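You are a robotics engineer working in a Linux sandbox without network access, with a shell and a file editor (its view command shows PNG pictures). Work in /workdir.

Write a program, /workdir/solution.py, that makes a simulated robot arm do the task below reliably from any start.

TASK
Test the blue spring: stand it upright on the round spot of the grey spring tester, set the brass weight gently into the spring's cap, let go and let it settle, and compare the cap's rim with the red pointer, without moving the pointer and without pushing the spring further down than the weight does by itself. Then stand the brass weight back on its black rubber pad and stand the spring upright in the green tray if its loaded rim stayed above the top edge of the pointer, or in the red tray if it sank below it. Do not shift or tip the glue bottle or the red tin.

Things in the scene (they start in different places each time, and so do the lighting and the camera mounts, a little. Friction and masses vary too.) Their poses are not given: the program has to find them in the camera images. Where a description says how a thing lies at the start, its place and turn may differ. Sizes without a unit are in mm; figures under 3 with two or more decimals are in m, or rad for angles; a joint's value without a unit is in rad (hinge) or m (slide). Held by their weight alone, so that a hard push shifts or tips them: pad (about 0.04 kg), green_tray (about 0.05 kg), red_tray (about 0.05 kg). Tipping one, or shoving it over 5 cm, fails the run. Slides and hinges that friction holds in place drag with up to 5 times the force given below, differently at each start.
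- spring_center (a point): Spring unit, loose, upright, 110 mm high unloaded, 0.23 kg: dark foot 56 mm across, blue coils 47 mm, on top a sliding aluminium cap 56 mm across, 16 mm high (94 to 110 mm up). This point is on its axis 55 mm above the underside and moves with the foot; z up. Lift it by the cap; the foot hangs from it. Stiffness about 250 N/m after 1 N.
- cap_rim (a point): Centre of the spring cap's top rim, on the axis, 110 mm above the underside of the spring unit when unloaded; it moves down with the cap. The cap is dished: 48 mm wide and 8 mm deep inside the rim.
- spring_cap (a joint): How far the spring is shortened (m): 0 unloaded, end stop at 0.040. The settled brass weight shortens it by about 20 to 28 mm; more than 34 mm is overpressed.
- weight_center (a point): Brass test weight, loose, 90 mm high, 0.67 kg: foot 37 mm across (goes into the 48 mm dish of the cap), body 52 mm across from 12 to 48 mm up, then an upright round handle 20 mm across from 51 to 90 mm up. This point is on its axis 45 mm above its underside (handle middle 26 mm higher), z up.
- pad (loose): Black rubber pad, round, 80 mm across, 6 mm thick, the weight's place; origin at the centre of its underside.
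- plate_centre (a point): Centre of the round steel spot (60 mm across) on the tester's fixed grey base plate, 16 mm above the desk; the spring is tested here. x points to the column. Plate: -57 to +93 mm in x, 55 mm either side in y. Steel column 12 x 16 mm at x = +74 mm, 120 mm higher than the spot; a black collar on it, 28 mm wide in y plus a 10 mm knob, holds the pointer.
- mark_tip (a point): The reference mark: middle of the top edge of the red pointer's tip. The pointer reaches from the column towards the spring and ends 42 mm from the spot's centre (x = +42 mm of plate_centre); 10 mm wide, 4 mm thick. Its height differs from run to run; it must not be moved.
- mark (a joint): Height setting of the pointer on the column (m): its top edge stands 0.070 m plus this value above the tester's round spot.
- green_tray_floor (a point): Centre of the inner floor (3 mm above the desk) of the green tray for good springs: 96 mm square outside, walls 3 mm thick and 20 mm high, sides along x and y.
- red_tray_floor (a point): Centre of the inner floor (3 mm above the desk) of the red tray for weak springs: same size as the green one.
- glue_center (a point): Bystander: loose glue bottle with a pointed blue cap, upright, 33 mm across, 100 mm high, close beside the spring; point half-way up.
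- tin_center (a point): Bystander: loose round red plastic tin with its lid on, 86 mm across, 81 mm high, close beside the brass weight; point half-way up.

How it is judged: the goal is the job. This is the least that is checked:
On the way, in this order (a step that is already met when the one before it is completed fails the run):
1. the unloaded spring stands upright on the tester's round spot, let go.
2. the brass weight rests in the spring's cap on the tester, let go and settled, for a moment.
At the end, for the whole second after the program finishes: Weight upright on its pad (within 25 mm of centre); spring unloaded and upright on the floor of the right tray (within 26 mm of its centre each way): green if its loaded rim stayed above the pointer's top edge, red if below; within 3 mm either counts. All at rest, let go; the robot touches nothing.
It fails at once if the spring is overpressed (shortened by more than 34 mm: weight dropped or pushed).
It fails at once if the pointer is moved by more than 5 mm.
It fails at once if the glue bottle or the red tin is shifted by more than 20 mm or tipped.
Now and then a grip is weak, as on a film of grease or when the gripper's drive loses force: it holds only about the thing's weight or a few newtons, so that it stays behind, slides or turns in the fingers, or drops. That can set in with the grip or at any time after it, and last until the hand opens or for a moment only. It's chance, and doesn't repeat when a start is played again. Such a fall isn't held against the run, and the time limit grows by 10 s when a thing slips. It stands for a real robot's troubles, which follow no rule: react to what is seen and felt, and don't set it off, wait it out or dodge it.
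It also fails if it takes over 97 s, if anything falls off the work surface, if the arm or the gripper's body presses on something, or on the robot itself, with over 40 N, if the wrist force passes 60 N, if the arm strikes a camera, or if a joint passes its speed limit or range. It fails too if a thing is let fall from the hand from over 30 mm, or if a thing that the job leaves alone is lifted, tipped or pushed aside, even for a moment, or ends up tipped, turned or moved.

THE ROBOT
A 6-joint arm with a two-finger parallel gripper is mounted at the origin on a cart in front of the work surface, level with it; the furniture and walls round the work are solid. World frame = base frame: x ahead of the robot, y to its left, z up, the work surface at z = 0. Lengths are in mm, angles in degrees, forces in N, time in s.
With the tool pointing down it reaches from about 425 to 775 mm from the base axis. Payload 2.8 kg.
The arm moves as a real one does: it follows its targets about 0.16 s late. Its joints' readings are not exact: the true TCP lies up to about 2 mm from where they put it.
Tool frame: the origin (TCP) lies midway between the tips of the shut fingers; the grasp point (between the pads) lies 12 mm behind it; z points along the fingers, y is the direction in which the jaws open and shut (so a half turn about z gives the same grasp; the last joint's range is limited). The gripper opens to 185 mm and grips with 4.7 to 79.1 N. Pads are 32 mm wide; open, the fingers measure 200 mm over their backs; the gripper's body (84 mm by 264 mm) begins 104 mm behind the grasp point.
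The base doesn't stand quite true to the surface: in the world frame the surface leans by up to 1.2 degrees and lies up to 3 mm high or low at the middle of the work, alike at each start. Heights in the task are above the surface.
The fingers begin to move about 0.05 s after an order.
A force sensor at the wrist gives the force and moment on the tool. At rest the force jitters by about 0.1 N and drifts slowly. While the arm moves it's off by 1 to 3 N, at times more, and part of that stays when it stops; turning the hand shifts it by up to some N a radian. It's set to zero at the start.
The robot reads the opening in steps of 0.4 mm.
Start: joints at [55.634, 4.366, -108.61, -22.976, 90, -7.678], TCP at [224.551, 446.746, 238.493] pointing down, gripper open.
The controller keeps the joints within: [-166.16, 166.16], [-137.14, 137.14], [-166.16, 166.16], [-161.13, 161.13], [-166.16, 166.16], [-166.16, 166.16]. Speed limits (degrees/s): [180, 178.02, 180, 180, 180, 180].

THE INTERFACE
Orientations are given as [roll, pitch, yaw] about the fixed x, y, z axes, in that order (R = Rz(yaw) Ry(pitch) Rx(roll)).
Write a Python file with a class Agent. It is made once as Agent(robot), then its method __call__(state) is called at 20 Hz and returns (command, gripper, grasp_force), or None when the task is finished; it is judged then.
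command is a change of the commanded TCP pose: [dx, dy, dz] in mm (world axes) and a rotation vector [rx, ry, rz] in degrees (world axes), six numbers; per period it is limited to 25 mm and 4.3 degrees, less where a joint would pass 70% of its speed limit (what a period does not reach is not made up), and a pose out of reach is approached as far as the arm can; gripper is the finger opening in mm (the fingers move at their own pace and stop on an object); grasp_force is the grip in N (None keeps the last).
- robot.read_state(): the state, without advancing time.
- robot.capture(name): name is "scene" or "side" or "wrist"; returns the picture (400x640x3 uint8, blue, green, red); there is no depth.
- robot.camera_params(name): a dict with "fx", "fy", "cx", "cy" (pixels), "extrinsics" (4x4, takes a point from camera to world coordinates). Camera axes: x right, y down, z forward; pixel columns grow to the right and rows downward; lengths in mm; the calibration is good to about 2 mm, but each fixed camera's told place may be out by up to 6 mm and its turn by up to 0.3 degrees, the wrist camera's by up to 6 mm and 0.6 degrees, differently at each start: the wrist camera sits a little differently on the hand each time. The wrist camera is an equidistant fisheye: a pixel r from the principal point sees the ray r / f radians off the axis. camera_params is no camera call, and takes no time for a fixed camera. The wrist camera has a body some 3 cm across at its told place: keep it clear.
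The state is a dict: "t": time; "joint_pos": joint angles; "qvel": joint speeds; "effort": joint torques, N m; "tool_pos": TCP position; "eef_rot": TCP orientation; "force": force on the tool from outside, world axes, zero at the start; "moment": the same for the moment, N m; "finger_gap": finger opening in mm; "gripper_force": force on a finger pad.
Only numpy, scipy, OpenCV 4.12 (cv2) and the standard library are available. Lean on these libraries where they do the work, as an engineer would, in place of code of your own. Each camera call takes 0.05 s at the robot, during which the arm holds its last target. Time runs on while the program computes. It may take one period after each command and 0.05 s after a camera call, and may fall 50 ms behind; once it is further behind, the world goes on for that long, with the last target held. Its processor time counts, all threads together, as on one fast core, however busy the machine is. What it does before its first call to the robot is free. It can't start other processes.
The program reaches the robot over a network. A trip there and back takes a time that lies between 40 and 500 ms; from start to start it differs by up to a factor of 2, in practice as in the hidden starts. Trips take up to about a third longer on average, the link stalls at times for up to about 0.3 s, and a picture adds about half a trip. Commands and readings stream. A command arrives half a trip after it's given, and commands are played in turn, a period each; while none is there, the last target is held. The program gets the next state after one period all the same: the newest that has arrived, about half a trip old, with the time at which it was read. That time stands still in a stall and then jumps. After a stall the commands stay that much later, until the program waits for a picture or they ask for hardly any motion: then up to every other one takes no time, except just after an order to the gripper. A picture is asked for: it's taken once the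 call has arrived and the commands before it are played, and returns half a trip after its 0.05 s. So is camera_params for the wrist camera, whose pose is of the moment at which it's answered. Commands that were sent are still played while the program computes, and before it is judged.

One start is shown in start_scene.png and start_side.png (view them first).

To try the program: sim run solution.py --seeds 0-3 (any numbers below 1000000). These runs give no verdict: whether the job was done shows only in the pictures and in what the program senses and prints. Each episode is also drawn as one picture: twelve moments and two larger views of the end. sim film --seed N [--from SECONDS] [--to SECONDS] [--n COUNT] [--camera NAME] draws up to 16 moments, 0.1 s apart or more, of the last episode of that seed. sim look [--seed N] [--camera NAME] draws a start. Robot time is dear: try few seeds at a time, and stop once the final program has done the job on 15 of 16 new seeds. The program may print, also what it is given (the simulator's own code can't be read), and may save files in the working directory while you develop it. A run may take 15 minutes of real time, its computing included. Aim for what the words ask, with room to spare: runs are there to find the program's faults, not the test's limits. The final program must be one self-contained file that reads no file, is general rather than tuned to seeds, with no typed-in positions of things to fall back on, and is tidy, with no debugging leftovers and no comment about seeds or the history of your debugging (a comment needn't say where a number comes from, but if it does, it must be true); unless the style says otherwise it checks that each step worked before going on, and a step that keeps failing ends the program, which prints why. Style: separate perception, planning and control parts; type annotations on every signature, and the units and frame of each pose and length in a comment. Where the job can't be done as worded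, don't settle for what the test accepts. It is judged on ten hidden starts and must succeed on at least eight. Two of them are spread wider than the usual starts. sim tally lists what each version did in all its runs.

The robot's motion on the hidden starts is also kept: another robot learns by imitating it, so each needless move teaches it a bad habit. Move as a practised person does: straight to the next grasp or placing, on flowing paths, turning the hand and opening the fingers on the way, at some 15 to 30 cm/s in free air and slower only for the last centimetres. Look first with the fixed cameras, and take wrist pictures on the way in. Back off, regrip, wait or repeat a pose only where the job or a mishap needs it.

View /workdir/start_scene.png

View /workdir/start_side.png

```bash
cd /workdir; ls -la; sim --help; sim run --help; sim look --help; sim film --help; python3 -V; nproc
```

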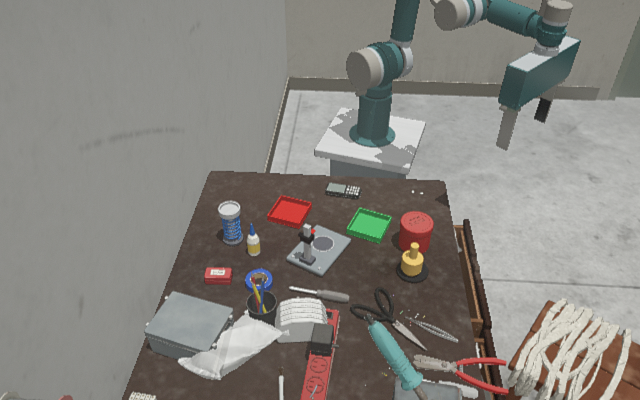

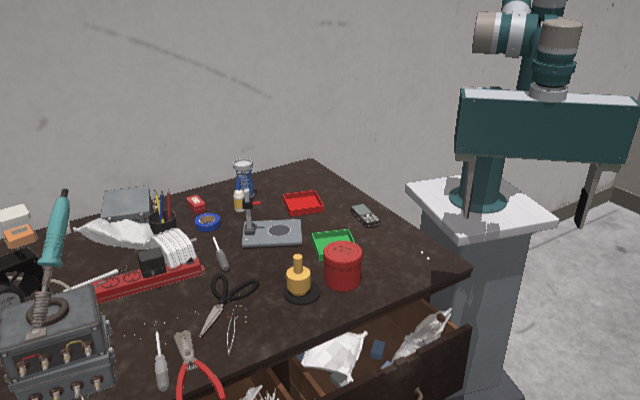

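```text
total 692
drwxr-xr-x  3 agent agent   4096 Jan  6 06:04 .
drwxr-xr-x 23 root  root    4096 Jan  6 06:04 ..
drwxr-xr-x  2 agent agent   4096 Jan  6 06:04 pics
-rw-r--r--  1 agent agent 356280 Jan  1  1970 start_scene.png
-rw-r--r--  1 agent agent 338084 Jan  1  1970 start_side.png
usage: sim [-h] {run,look,film,tally} ...

positional arguments:
  {run,look,film,tally}

options:
  -h, --help            show this help message and exit
usage: sim run [-h] [--seeds SEEDS] [--film] program

positional arguments:
  program

options:
  -h, --help     show this help message and exit
  --seeds SEEDS
  --film
usage: sim look [-h] [--seed SEED] [--camera CAMERA]

options:
  -h, --help       show this help message and exit
  --seed SEED
  --camera CAMERA
usage: sim film [-h] [--seed SEED] [--from START] [--to STOP] [--n N]
                [--camera CAMERA]

options:
  -h, --help       show this help message and exit
  --seed SEED
  --from START
  --to STOP
  --n N
  --camera CAMERA
Python 3.13.15
4
```

```bash
cd /workdir; for s in 0 1 2; do sim look --seed $s; done; sim look --seed 0 --camera wrist; ls -la pics; sim tally; python3 -c "import cv2,scipy,numpy;print(cv2.__version__,scipy.__version__,numpy.__version__)"; pip list 2>/dev/null
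```

```text
picture: /workdir/pics/look_1.png
picture: /workdir/pics/look_2.png
picture: /workdir/pics/look_3.png
picture: /workdir/pics/look_4.png
total 1492
drwxr-xr-x 2 agent agent   4096 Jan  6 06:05 .
drwxr-xr-x 3 agent agent   4096 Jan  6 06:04 ..
-rw-r--r-- 1 agent agent 342716 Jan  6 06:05 look_1.png
-rw-r--r-- 1 agent agent 358186 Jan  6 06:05 look_2.png
-rw-r--r-- 1 agent agent 355322 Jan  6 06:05 look_3.png
-rw-r--r-- 1 agent agent 456007 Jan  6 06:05 look_4.png
no runs yet
4.12.0 1.16.1 2.3.5
```

View /workdir/pics/look_1.png

View /workdir/pics/look_2.png

View /workdir/pics/look_3.png

View /workdir/pics/look_4.png

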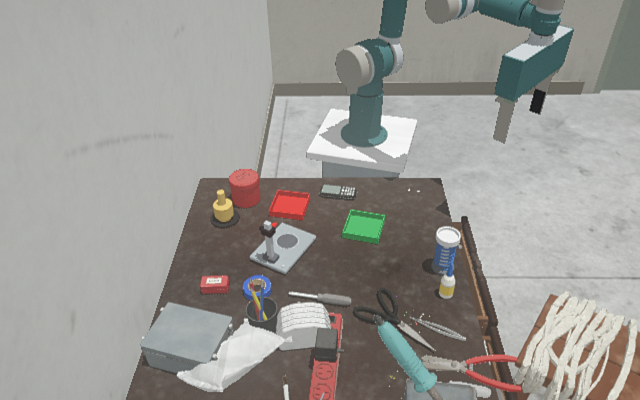

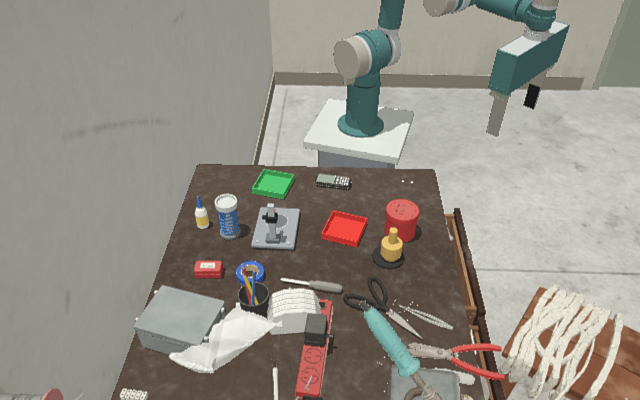

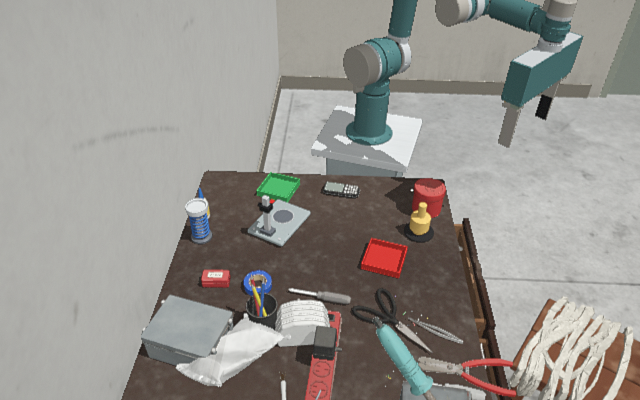

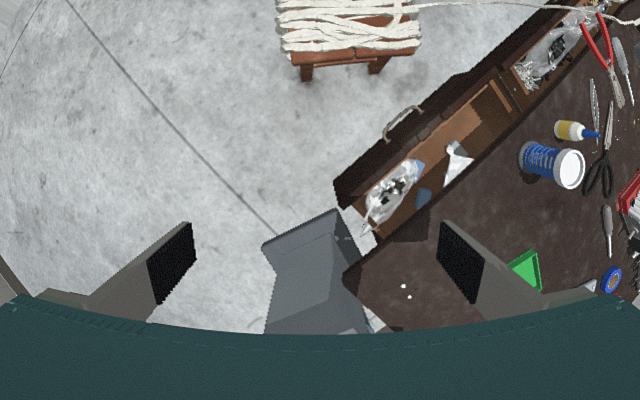

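```bash
cd /workdir; mkdir -p data dev; cat > dev/probe.py <<'E'
import numpy as np, cv2, pickle, time, os, hashlib
class Agent:
    def __init__(s, robot):
        s.r=robot
    def __call__(s, st):
        d={'state':st}
        for n in ('scene','side','wrist'):
            d[n]=s.r.capture(n); print(n, s.r.read_state()['t'])
            d[n+'_p']=s.r.camera_params(n); print(n,'p', s.r.read_state()['t'])
        k=len([f for f in os.listdir('/workdir/data') if f.startswith('p')])
        name='/workdir/data/p_%s.pkl'%hashlib.md5(d['scene'].tobytes()).hexdigest()[:6]
        pickle.dump(d,open(name,'wb'))
        print(name); print(st); print({k:v for k,v in d.items() if k.endswith('_p')})
        return None
E
time sim run dev/probe.py --seeds 0-1; ls data pics
```

```text
seed 0: ran (1.97 s)
  peaks (forces smoothed over 0.04 s; joint_speed as a share of its limit): {'wrist_N': 0.03, 'joint_speed': 0.0}
  printed:
    scene 0.15
    scene p 0.15
    side 0.3417
    side p 0.3417
    wrist 0.5333
    wrist p 0.625
    /workdir/data/p_6c514e.pkl
    {'t': 0.0, 'joint_pos': array([  55.6342895 ,    4.39758424, -108.65831555,  -22.94525453,
             90.00057323,   -7.67862757]), 'qvel': array([ 0.06836724, -0.03854265, -0.19705947, -0.10471206, -0.14126301,
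           -0.0113831 ]), 'effort': array([-2.03030408e-01, -2.81098145e+01,  1.79985595e+01, -5.39142585e+00,
           -2.25020495e-02,  3.72117509e-03]), 'tool_pos': array([224.27190489, 446.34256163, 237.71198878]), 'eef_rot': array([-1.79984648e+02,  1.09576522e-01,  6.33129312e+01]), 'force': array([0., 0., 0.]), 'moment': array([-4.21478765e-05, -5.93034088e-04,  3.58732487e-04]), 'gripper_force': 0.0, 'finger_gap': 184.60000000000002}
    {'scene_p': {'fx': 532.0641328567532, 'fy': 532.0641328567532, 'cx': 316.4859325592433, 'cy': 197.27176670191386, 'extrinsics': array([[-2.82787671e-01,  5.94753020e-01, -7.52529055e-01,
             1.52511314e+03],
           [ 9.59174248e-01,  1.78605563e-01, -2.19282502e-01,
             2.87144272e+02],
           [ 3.98694568e-03, -7.83816878e-01, -6.20979232e-01,
             9.61428776e+02],
           [ 0.00000000e+00,  0.00000000e+00,  0.00000000e+00,
             1.00000000e+00]])}, 'side_p': {'fx': 523.9674198719499, 'fy': 523.9674198719499, 'cx': 309.526562019976, 'cy': 197.90531205746353, 'extrinsics': array([[-9.65975084e-01,  1.24731880e-01, -2.26570289e-01,
             7.92568832e+02],
           [ 2.58621184e-01,  4.56733754e-01, -8.51181156e-01,
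             1.10935844e+03],
           [-2.68712739e-03, -8.80815665e-01, -4.73451733e-01,
             7.24904295e+02],
           [ 0.00000000e+00,  0.00000000e+00,  0.00000000e+00,
             1.00000000e+00]])}, 'wrist_p': {'fx': 312.2505786198361, 'fy': 312.2505786198361, 'cx': 321.2145736254163, 'cy': 197.95685080943375, 'extrinsics': array([[ 8.93437927e-01, -4.33363501e-01, -1.18172530e-01,
             2.68197863e+02],
           [-4.49183230e-01, -8.62989408e-01, -2.31265450e-01,
             5.18956810e+02],
           [-1.75963663e-03,  2.59702443e-01, -9.65687084e-01,
             4.46984547e+02],
           [ 0.00000000e+00,  0.00000000e+00,  0.00000000e+00,
             1.00000000e+00]])}}
seed 1: ran (1.78 s)
  peaks (forces smoothed over 0.04 s; joint_speed as a share of its limit): {'wrist_N': 0.03, 'joint_speed': 0.0}
  printed:
    scene 0.1167
    scene p 0.1167
    side 0.2583
    side p 0.2583
    wrist 0.3917
    wrist p 0.4583
    /workdir/data/p_f59b2a.pkl
    {'t': 0.0, 'joint_pos': array([  55.63475017,    4.39800642, -108.658958  ,  -22.94571308,
             90.00070336,   -7.67740908]), 'qvel': array([-0.02682863,  0.0285638 , -0.17675583, -0.05314809,  0.12363739,
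            0.10873223]), 'effort': array([-2.00953016e-01, -2.81223765e+01,  1.80033008e+01, -5.39000319e+00,
           -1.19161203e-02,  8.81021822e-03]), 'tool_pos': array([224.26648907, 446.34281808, 237.70479848]), 'eef_rot': array([-1.79984440e+02,  1.10160107e-01,  6.33121735e+01]), 'force': array([0., 0., 0.]), 'moment': array([0.0068736 , 0.00458214, 0.00259005]), 'gripper_force': 0.0, 'finger_gap': 184.60000000000002}
    {'scene_p': {'fx': 532.0641328567532, 'fy': 532.0641328567532, 'cx': 316.4859325592433, 'cy': 197.27176670191386, 'extrinsics': array([[-2.99822180e-01,  6.04920648e-01, -7.37683991e-01,
             1.54129528e+03],
           [ 9.53772451e-01,  2.06775850e-01, -2.18086818e-01,
             3.05476125e+02],
           [ 2.06100147e-02, -7.68969933e-01, -6.38952635e-01,
             9.64380463e+02],
           [ 0.00000000e+00,  0.00000000e+00,  0.00000000e+00,
             1.00000000e+00]])}, 'side_p': {'fx': 523.9674198719499, 'fy': 523.9674198719499, 'cx': 309.526562019976, 'cy': 197.90531205746353, 'extrinsics': array([[-9.62583523e-01,  1.31234506e-01, -2.37087465e-01,
             8.10242350e+02],
           [ 2.70982353e-01,  4.70149271e-01, -8.39957277e-01,
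             1.11391241e+03],
           [ 1.23512063e-03, -8.72775554e-01, -4.88120177e-01,
             7.48127572e+02],
           [ 0.00000000e+00,  0.00000000e+00,  0.00000000e+00,
             1.00000000e+00]])}, 'wrist_p': {'fx': 312.2505786198361, 'fy': 312.2505786198361, 'cx': 321.2145736254163, 'cy': 197.95685080943375, 'extrinsics': array([[ 8.93437918e-01, -4.33363571e-01, -1.18172340e-01,
             2.68195230e+02],
           [-4.49183248e-01, -8.62989452e-01, -2.31265248e-01,
             5.18958460e+02],
           [-1.75954945e-03,  2.59702177e-01, -9.65687156e-01,
             4.46979908e+02],
           [ 0.00000000e+00,  0.00000000e+00,  0.00000000e+00,
             1.00000000e+00]])}}
2 run
data:
p_6c514e.pkl
p_f59b2a.pkl

pics:
look_1.png
look_2.png
look_3.png
look_4.png

real	0m3.452s
user	0m0.025s
sys	0m0.004s
```

```bash
cd /workdir; mv data/p_6c514e.pkl data/s0.pkl; mv data/p_f59b2a.pkl data/s1.pkl
cat > dev/probe.py <<'E'
import pickle, os
class Agent:
    def __init__(s, robot):
        s.r=robot
    def __call__(s, st):
        d={'state':st}
        for n in ('scene','side'):
            d[n]=s.r.capture(n); d[n+'_p']=s.r.camera_params(n)
        pickle.dump(d,open('/workdir/data/last.pkl','wb'))
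        return None
E
for s in $(seq 2 23); do sim run dev/probe.py --seeds $s | head -1; mv data/last.pkl data/s$s.pkl; done
cat > dev/mont.py <<'E'
import pickle,cv2,numpy as np
for cam,(x0,x1,y0,y1) in (('scene',(150,490,140,320)),('side',(140,480,130,330))):
  for part in (0,1):
    t=[]
    for s in range(part*12,part*12+12):
        d=pickle.load(open(f'data/s{s}.pkl','rb'))
        im=cv2.resize(d[cam][y0:y1,x0:x1],None,fx=1.8,fy=1.8,interpolation=cv2.INTER_CUBIC)
        cv2.putText(im,str(s),(5,20),0,.7,(0,255,255),2); t.append(im)
    cv2.imwrite(f'pics/m_{cam}{part}.png',np.vstack([np.hstack(t[i:i+3]) for i in range(0,12,3)]))
E
python3 dev/mont.py
```

View /workdir/pics/m_scene0.png

View /workdir/pics/m_side0.png

View /workdir/pics/m_scene1.png

View /workdir/pics/m_side1.png

```text
seed 2: ran (1.7 s)
seed 3: ran (1.58 s)
seed 4: ran (1.7 s)
seed 5: ran (1.64 s)
seed 6: ran (1.66 s)
seed 7: ran (1.62 s)
seed 8: ran (1.67 s)
seed 9: ran (1.56 s)
seed 10: ran (1.7 s)
seed 11: ran (1.62 s)
seed 12: ran (1.59 s)
seed 13: ran (1.57 s)
seed 14: ran (1.57 s)
seed 15: ran (1.59 s)
seed 16: ran (1.57 s)
seed 17: ran (1.68 s)
seed 18: ran (1.58 s)
seed 19: ran (1.57 s)
seed 20: ran (1.56 s)
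seed 21: ran (1.65 s)
seed 22: ran (1.57 s)
seed 23: ran (1.57 s)
```

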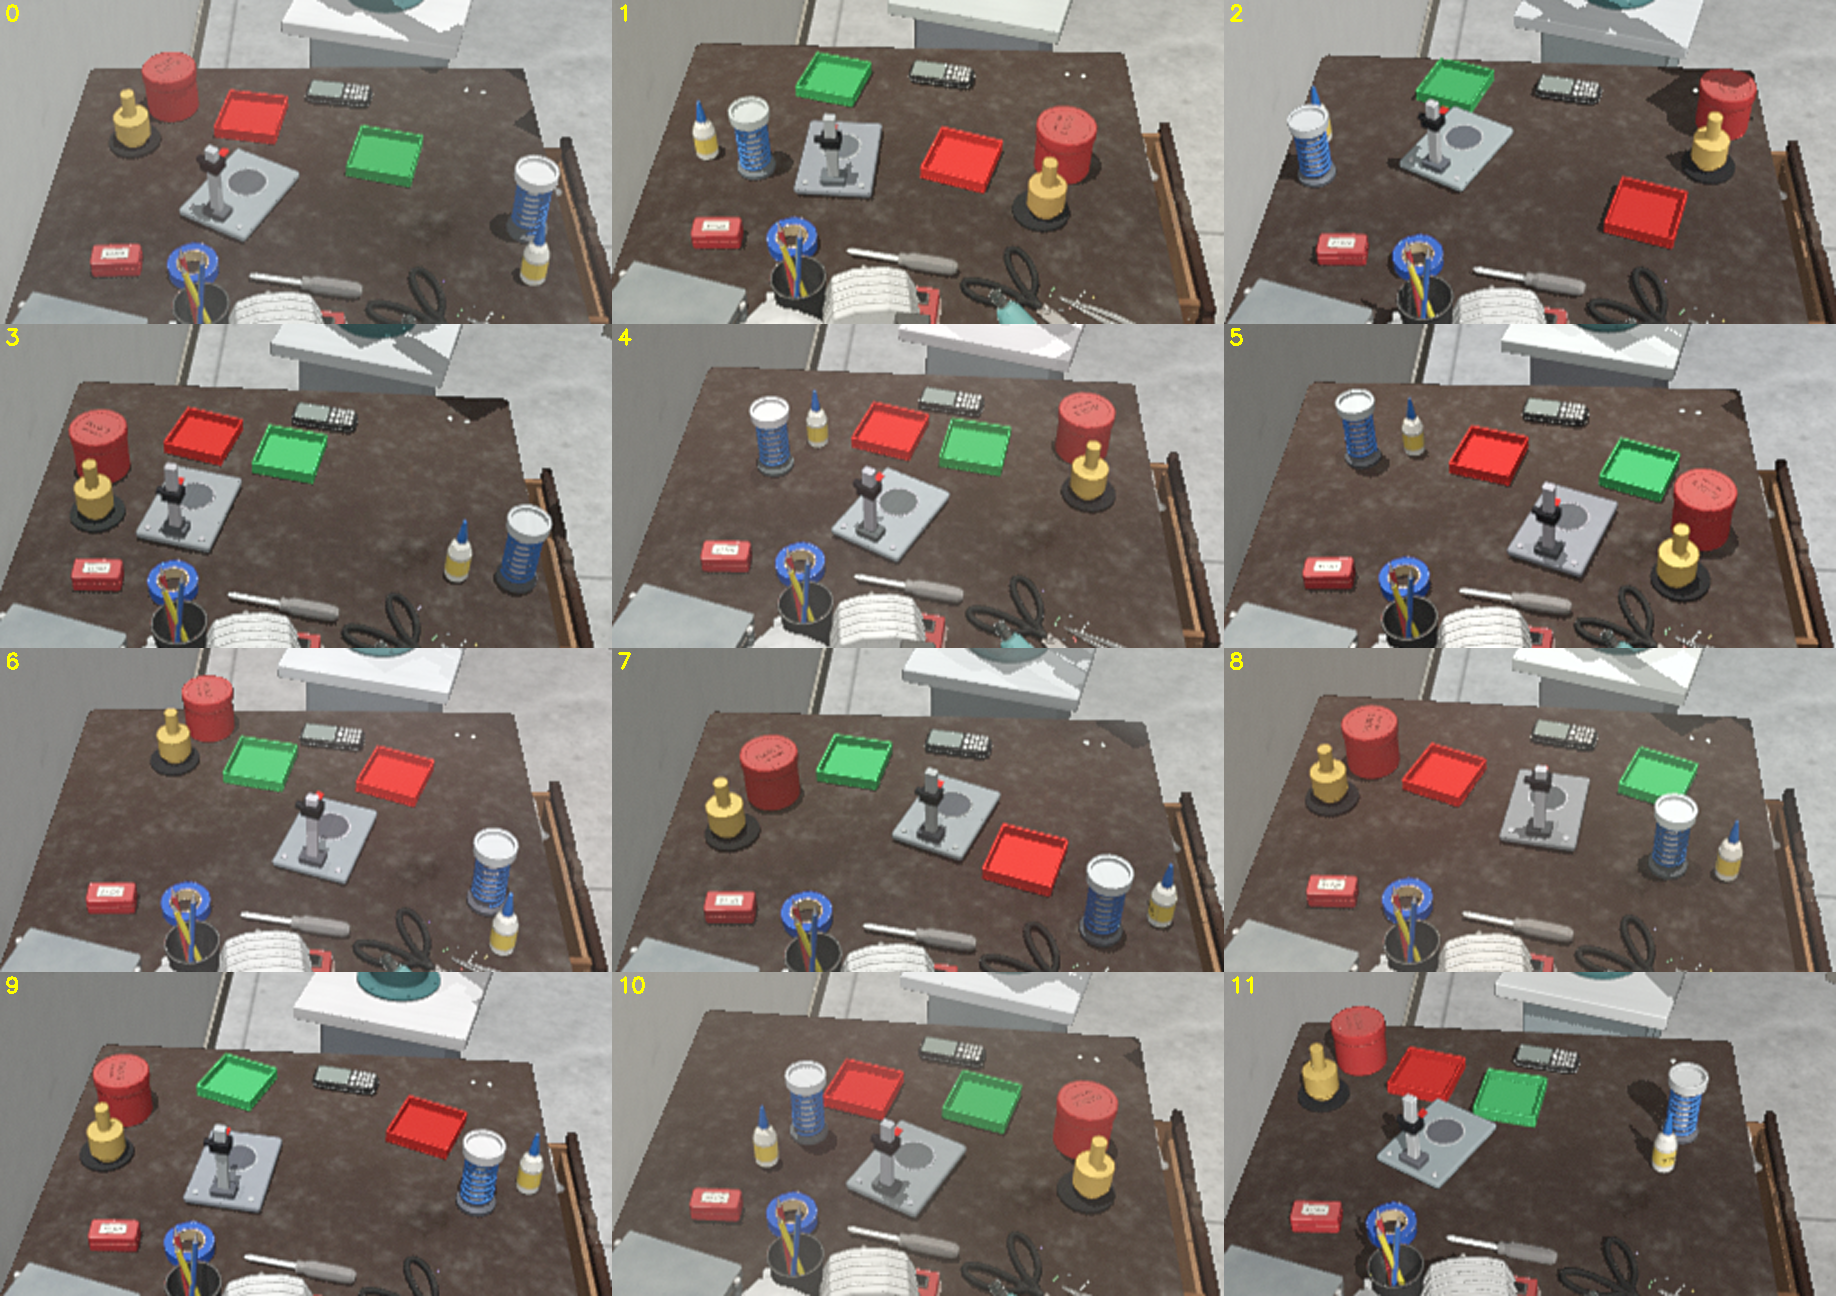

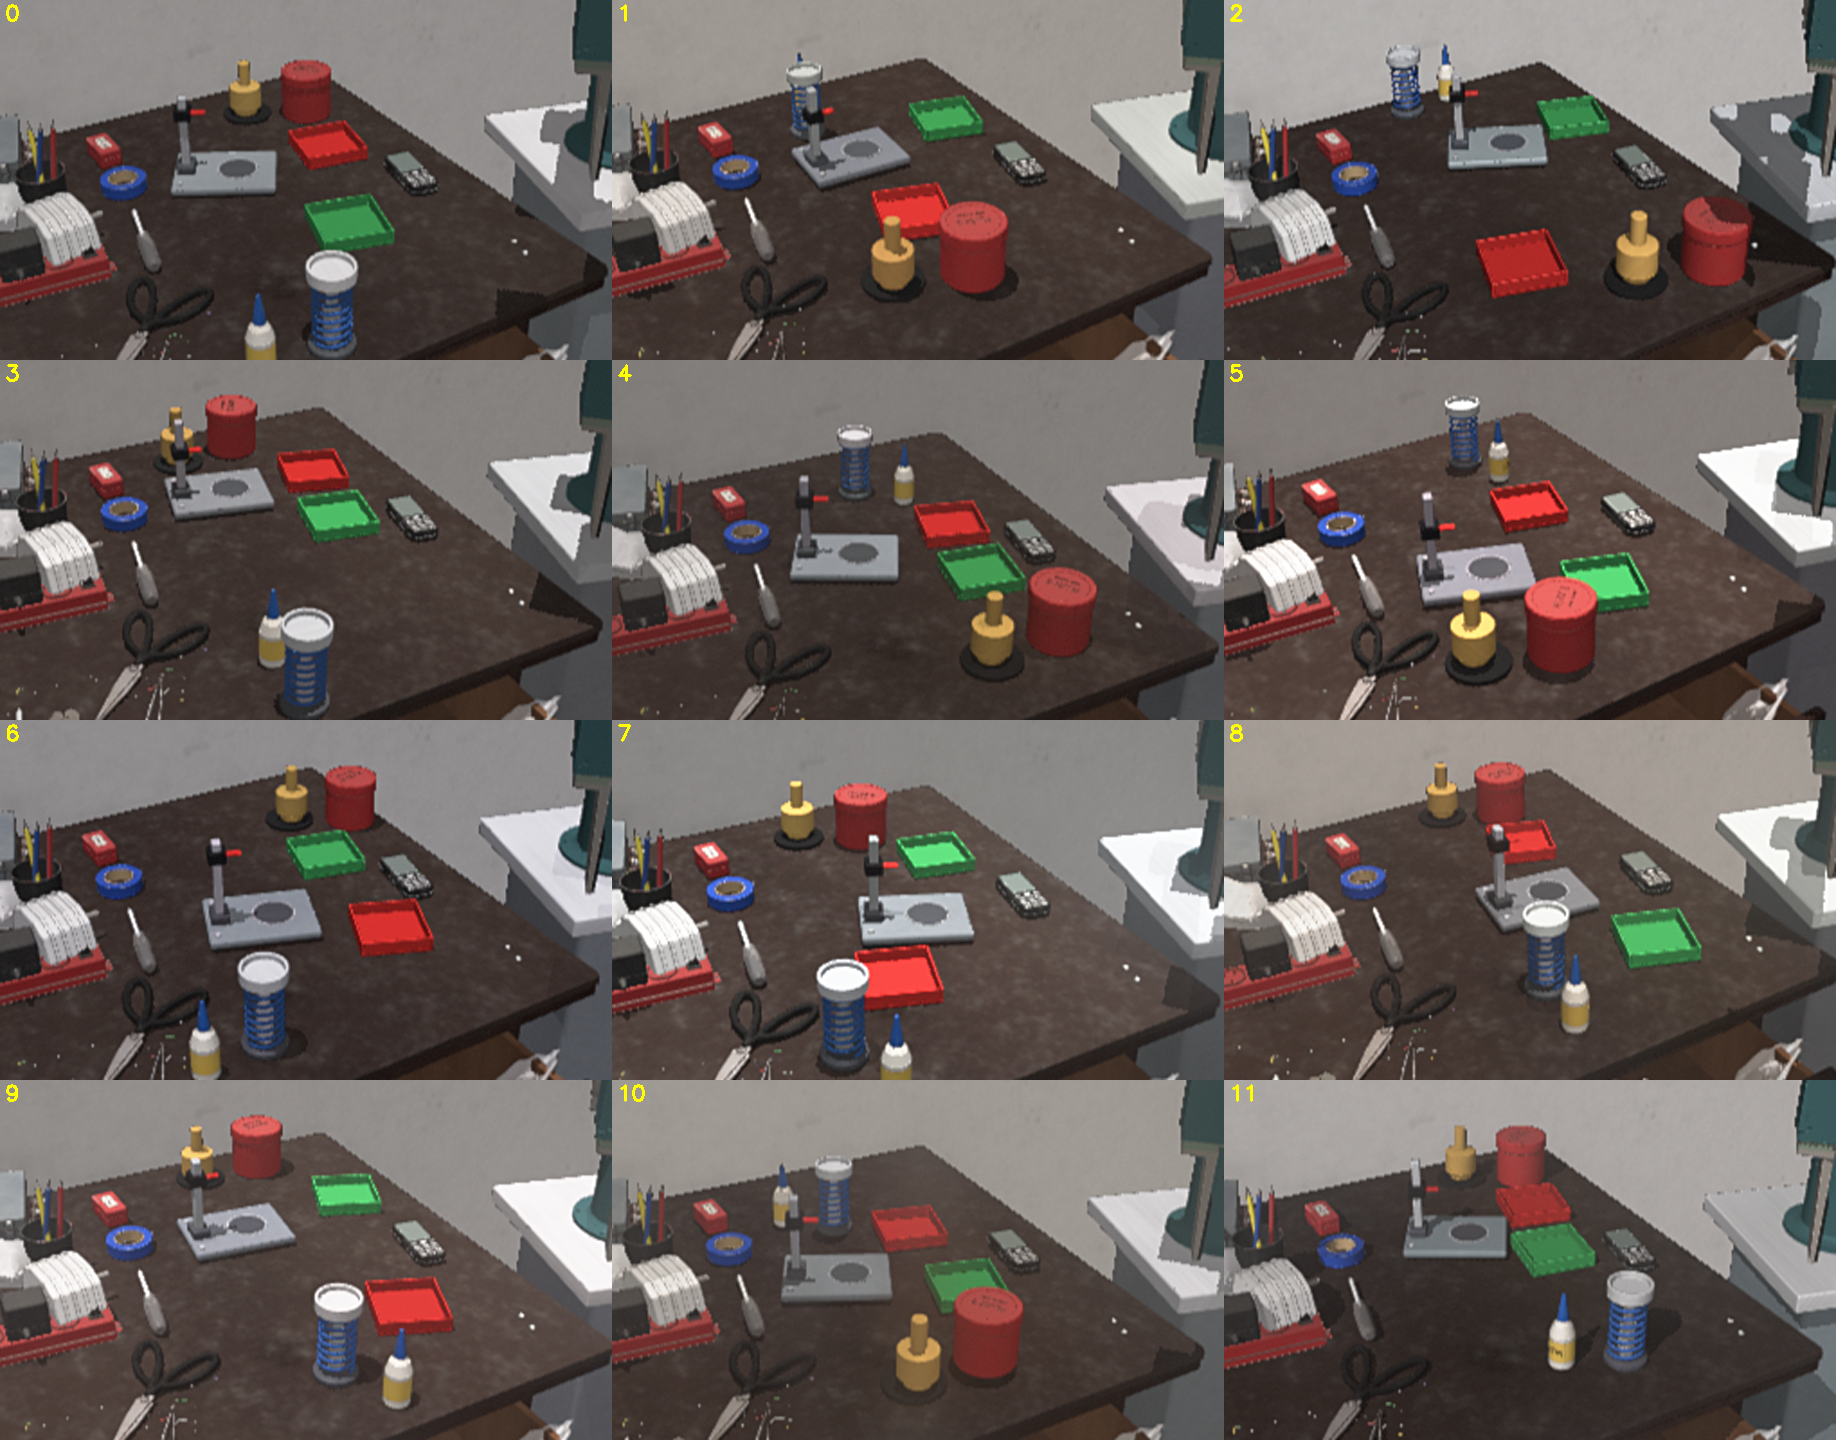

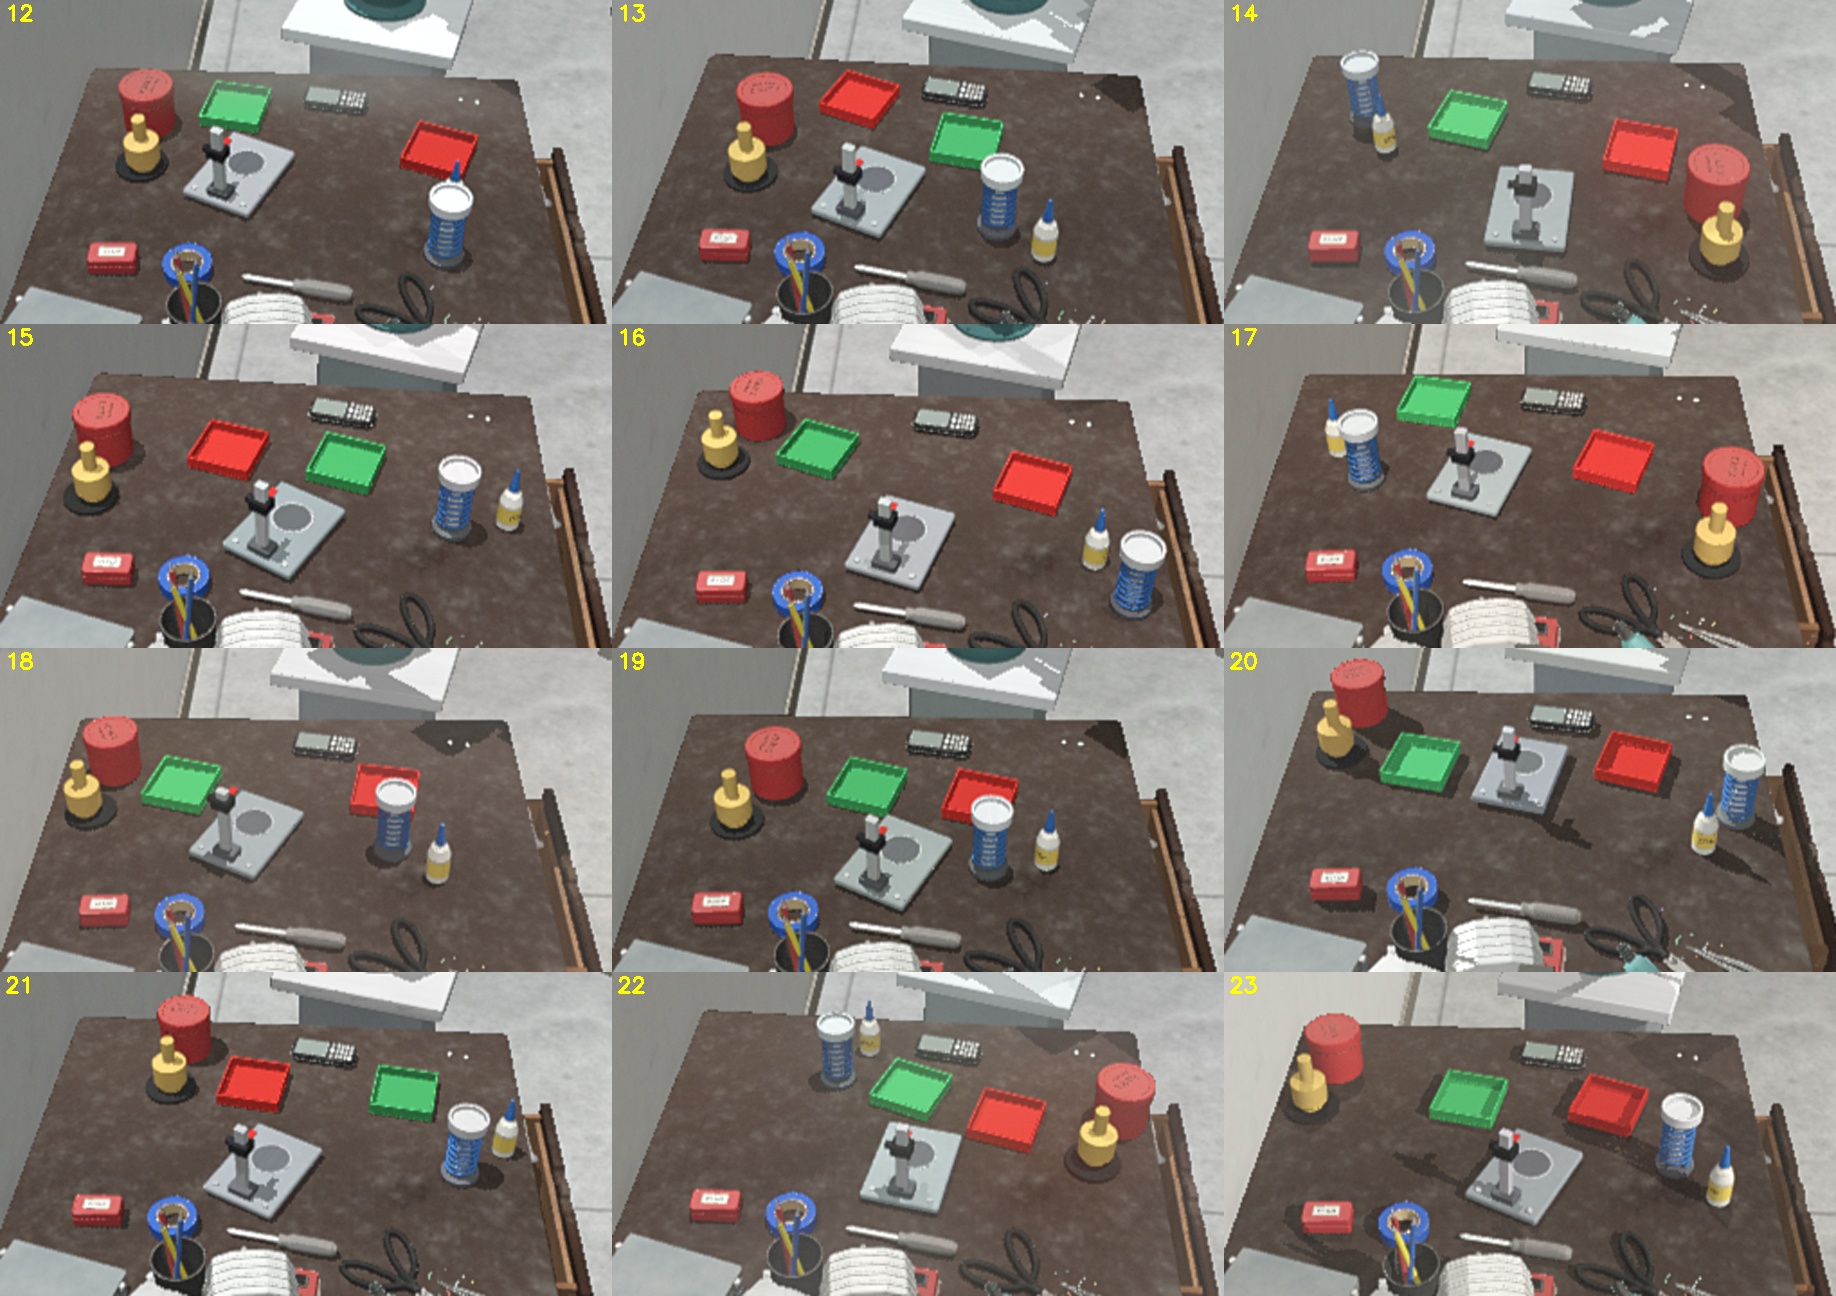

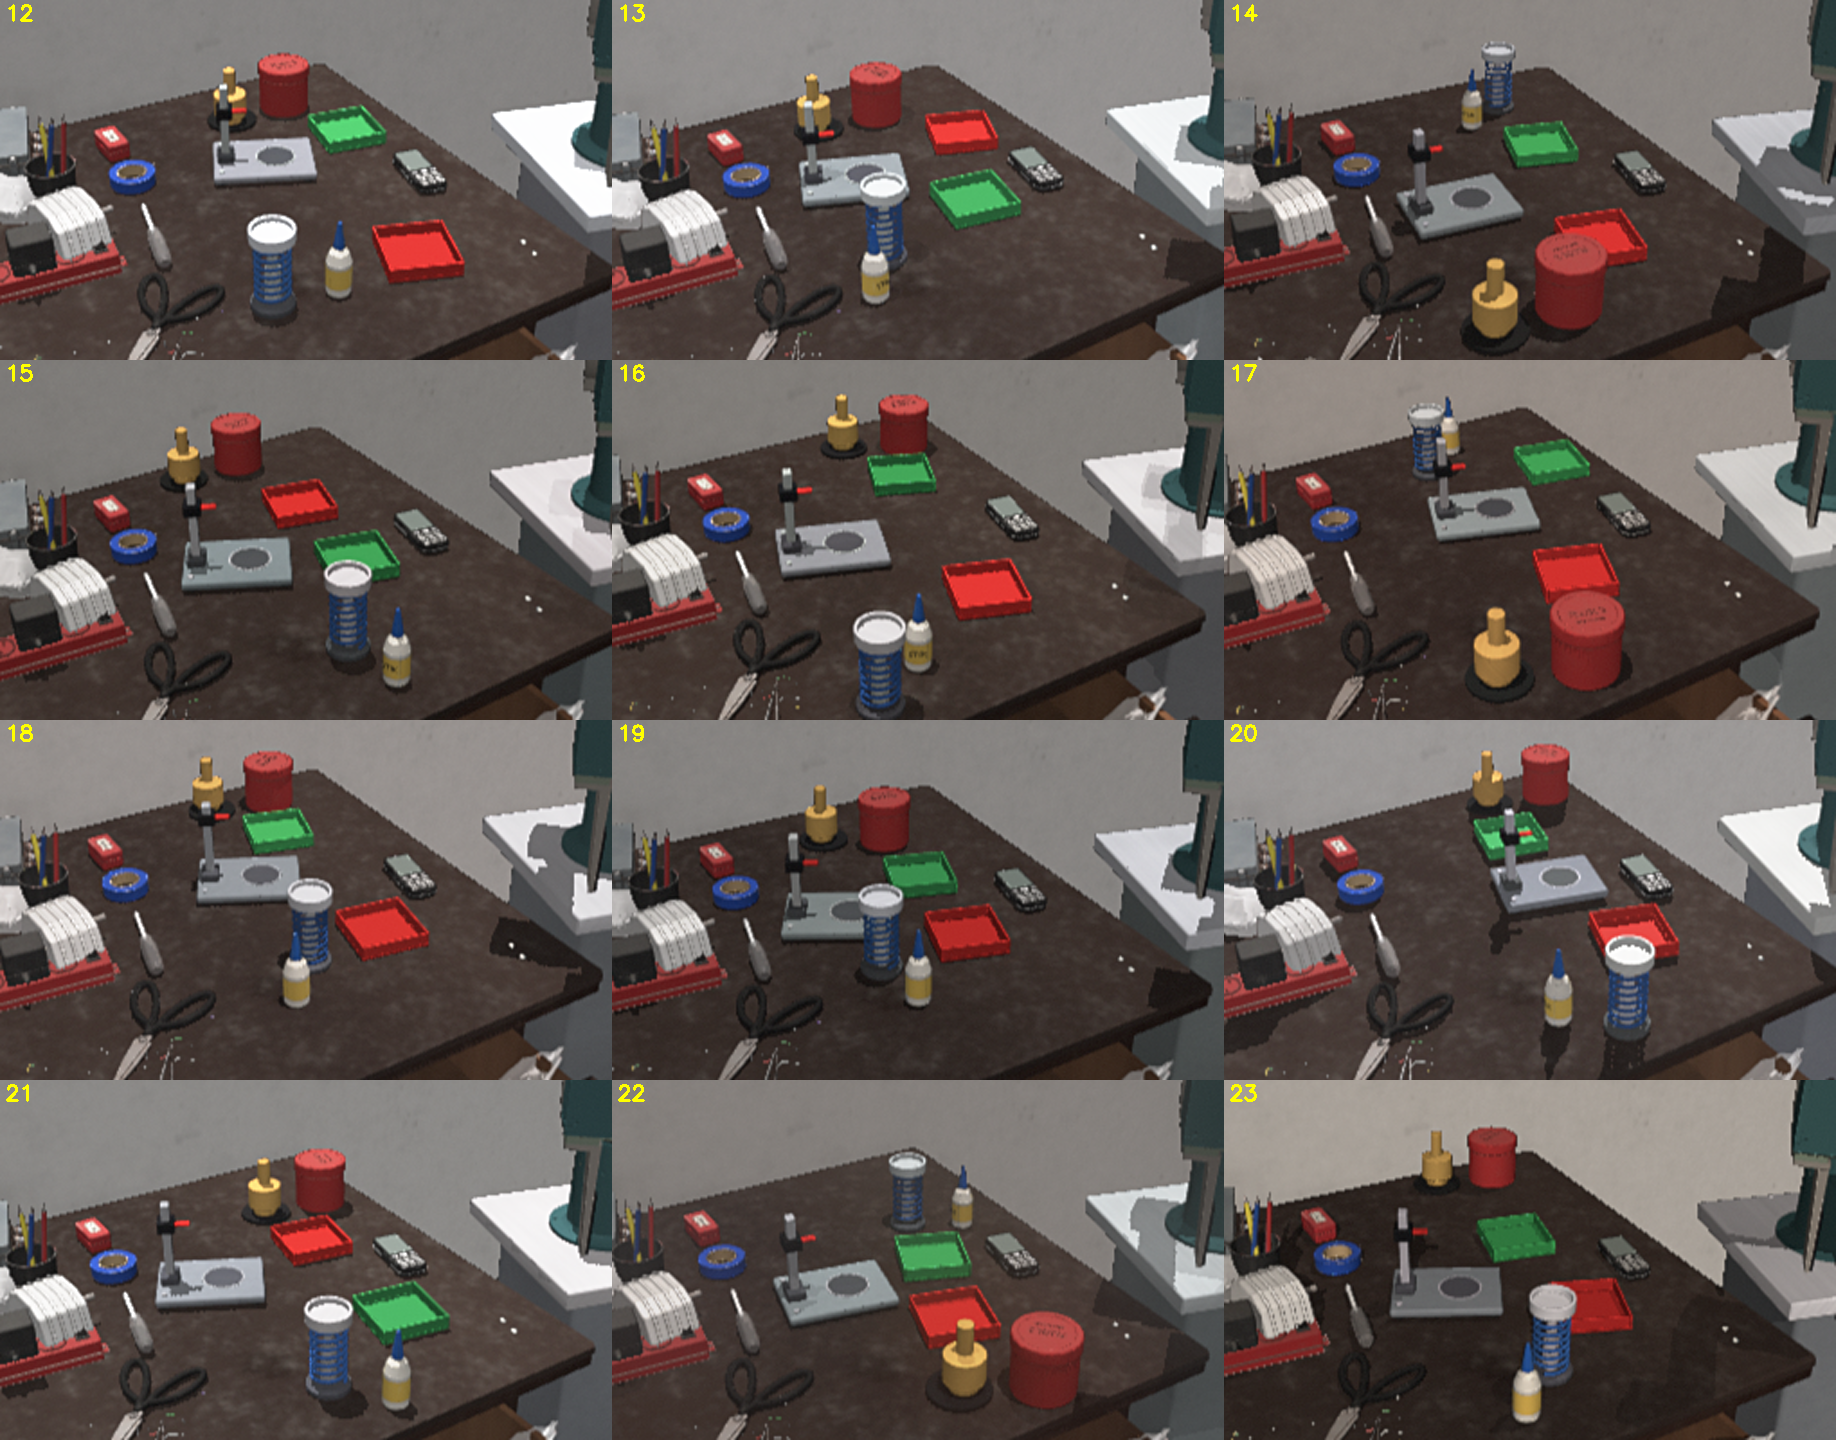

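```bash
cd /workdir; cat > dev/z.py <<'E'
import pickle,cv2,numpy as np
d=pickle.load(open('data/s15.pkl','rb'))
a=cv2.resize(d['side'][155:310,215:385],None,fx=6,fy=6,interpolation=cv2.INTER_NEAREST)
b=cv2.resize(d['scene'][145:300,260:450],None,fx=6,fy=6,interpolation=cv2.INTER_NEAREST)
cv2.imwrite('pics/z.png',np.hstack([a,b]))
t=[]
for s in (0,1):
    w=pickle.load(open(f'data/s{s}.pkl','rb'))['wrist']
    w=(255*(w/255.)**.6).astype(np.uint8)
    t.append(np.hstack([cv2.resize(w[205:345,x:x+160],None,fx=5,fy=5,interpolation=cv2.INTER_NEAREST) for x in (60,410)]))
cv2.imwrite('pics/z2.png',np.vstack(t))
def bp(p,u,v,z):
    E=p['extrinsics'];r=E[:3,:3]@[(u-p['cx'])/p['fx'],(v-p['cy'])/p['fy'],1];return E[:3,3]+r*(z-E[2,3])/r[2]
d=pickle.load(open('data/s0.pkl','rb'))
for n,uv in dict(c1=(200,178),c2=(441,179),c3=(128,398),tape=(257,290),box=(214,286),pen=(262,325),phone=(338,192),strip=(333,320),sd=(320,299)).items(): print(n,bp(d['scene_p'],*uv,0).round())
for zf in (-700,-750,-800):
  print([bp(d['scene_p'],*uv,zf).round() for uv in ((275,95),(258,175))])
E
python3 dev/z.py
```

View /workdir/pics/z.png

View /workdir/pics/z2.png

```text
c1 [ 371. -419.    0.]
c2 [165. 286.   0.]
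c3 [1077. -228.    0.]
tape [742. -88.   0.]
box [ 760. -191.    0.]
pen [835. -39.   0.]
phone [318.   1.   0.]
strip [777. 109.  -0.]
sd [726.  64.   0.]
[array([-1457.,  -872.,  -700.]), array([-582., -651., -700.])]
[array([-1547.,  -907.,  -750.]), array([-645., -679., -750.])]
[array([-1637.,  -942.,  -800.]), array([-708., -707., -800.])]
```

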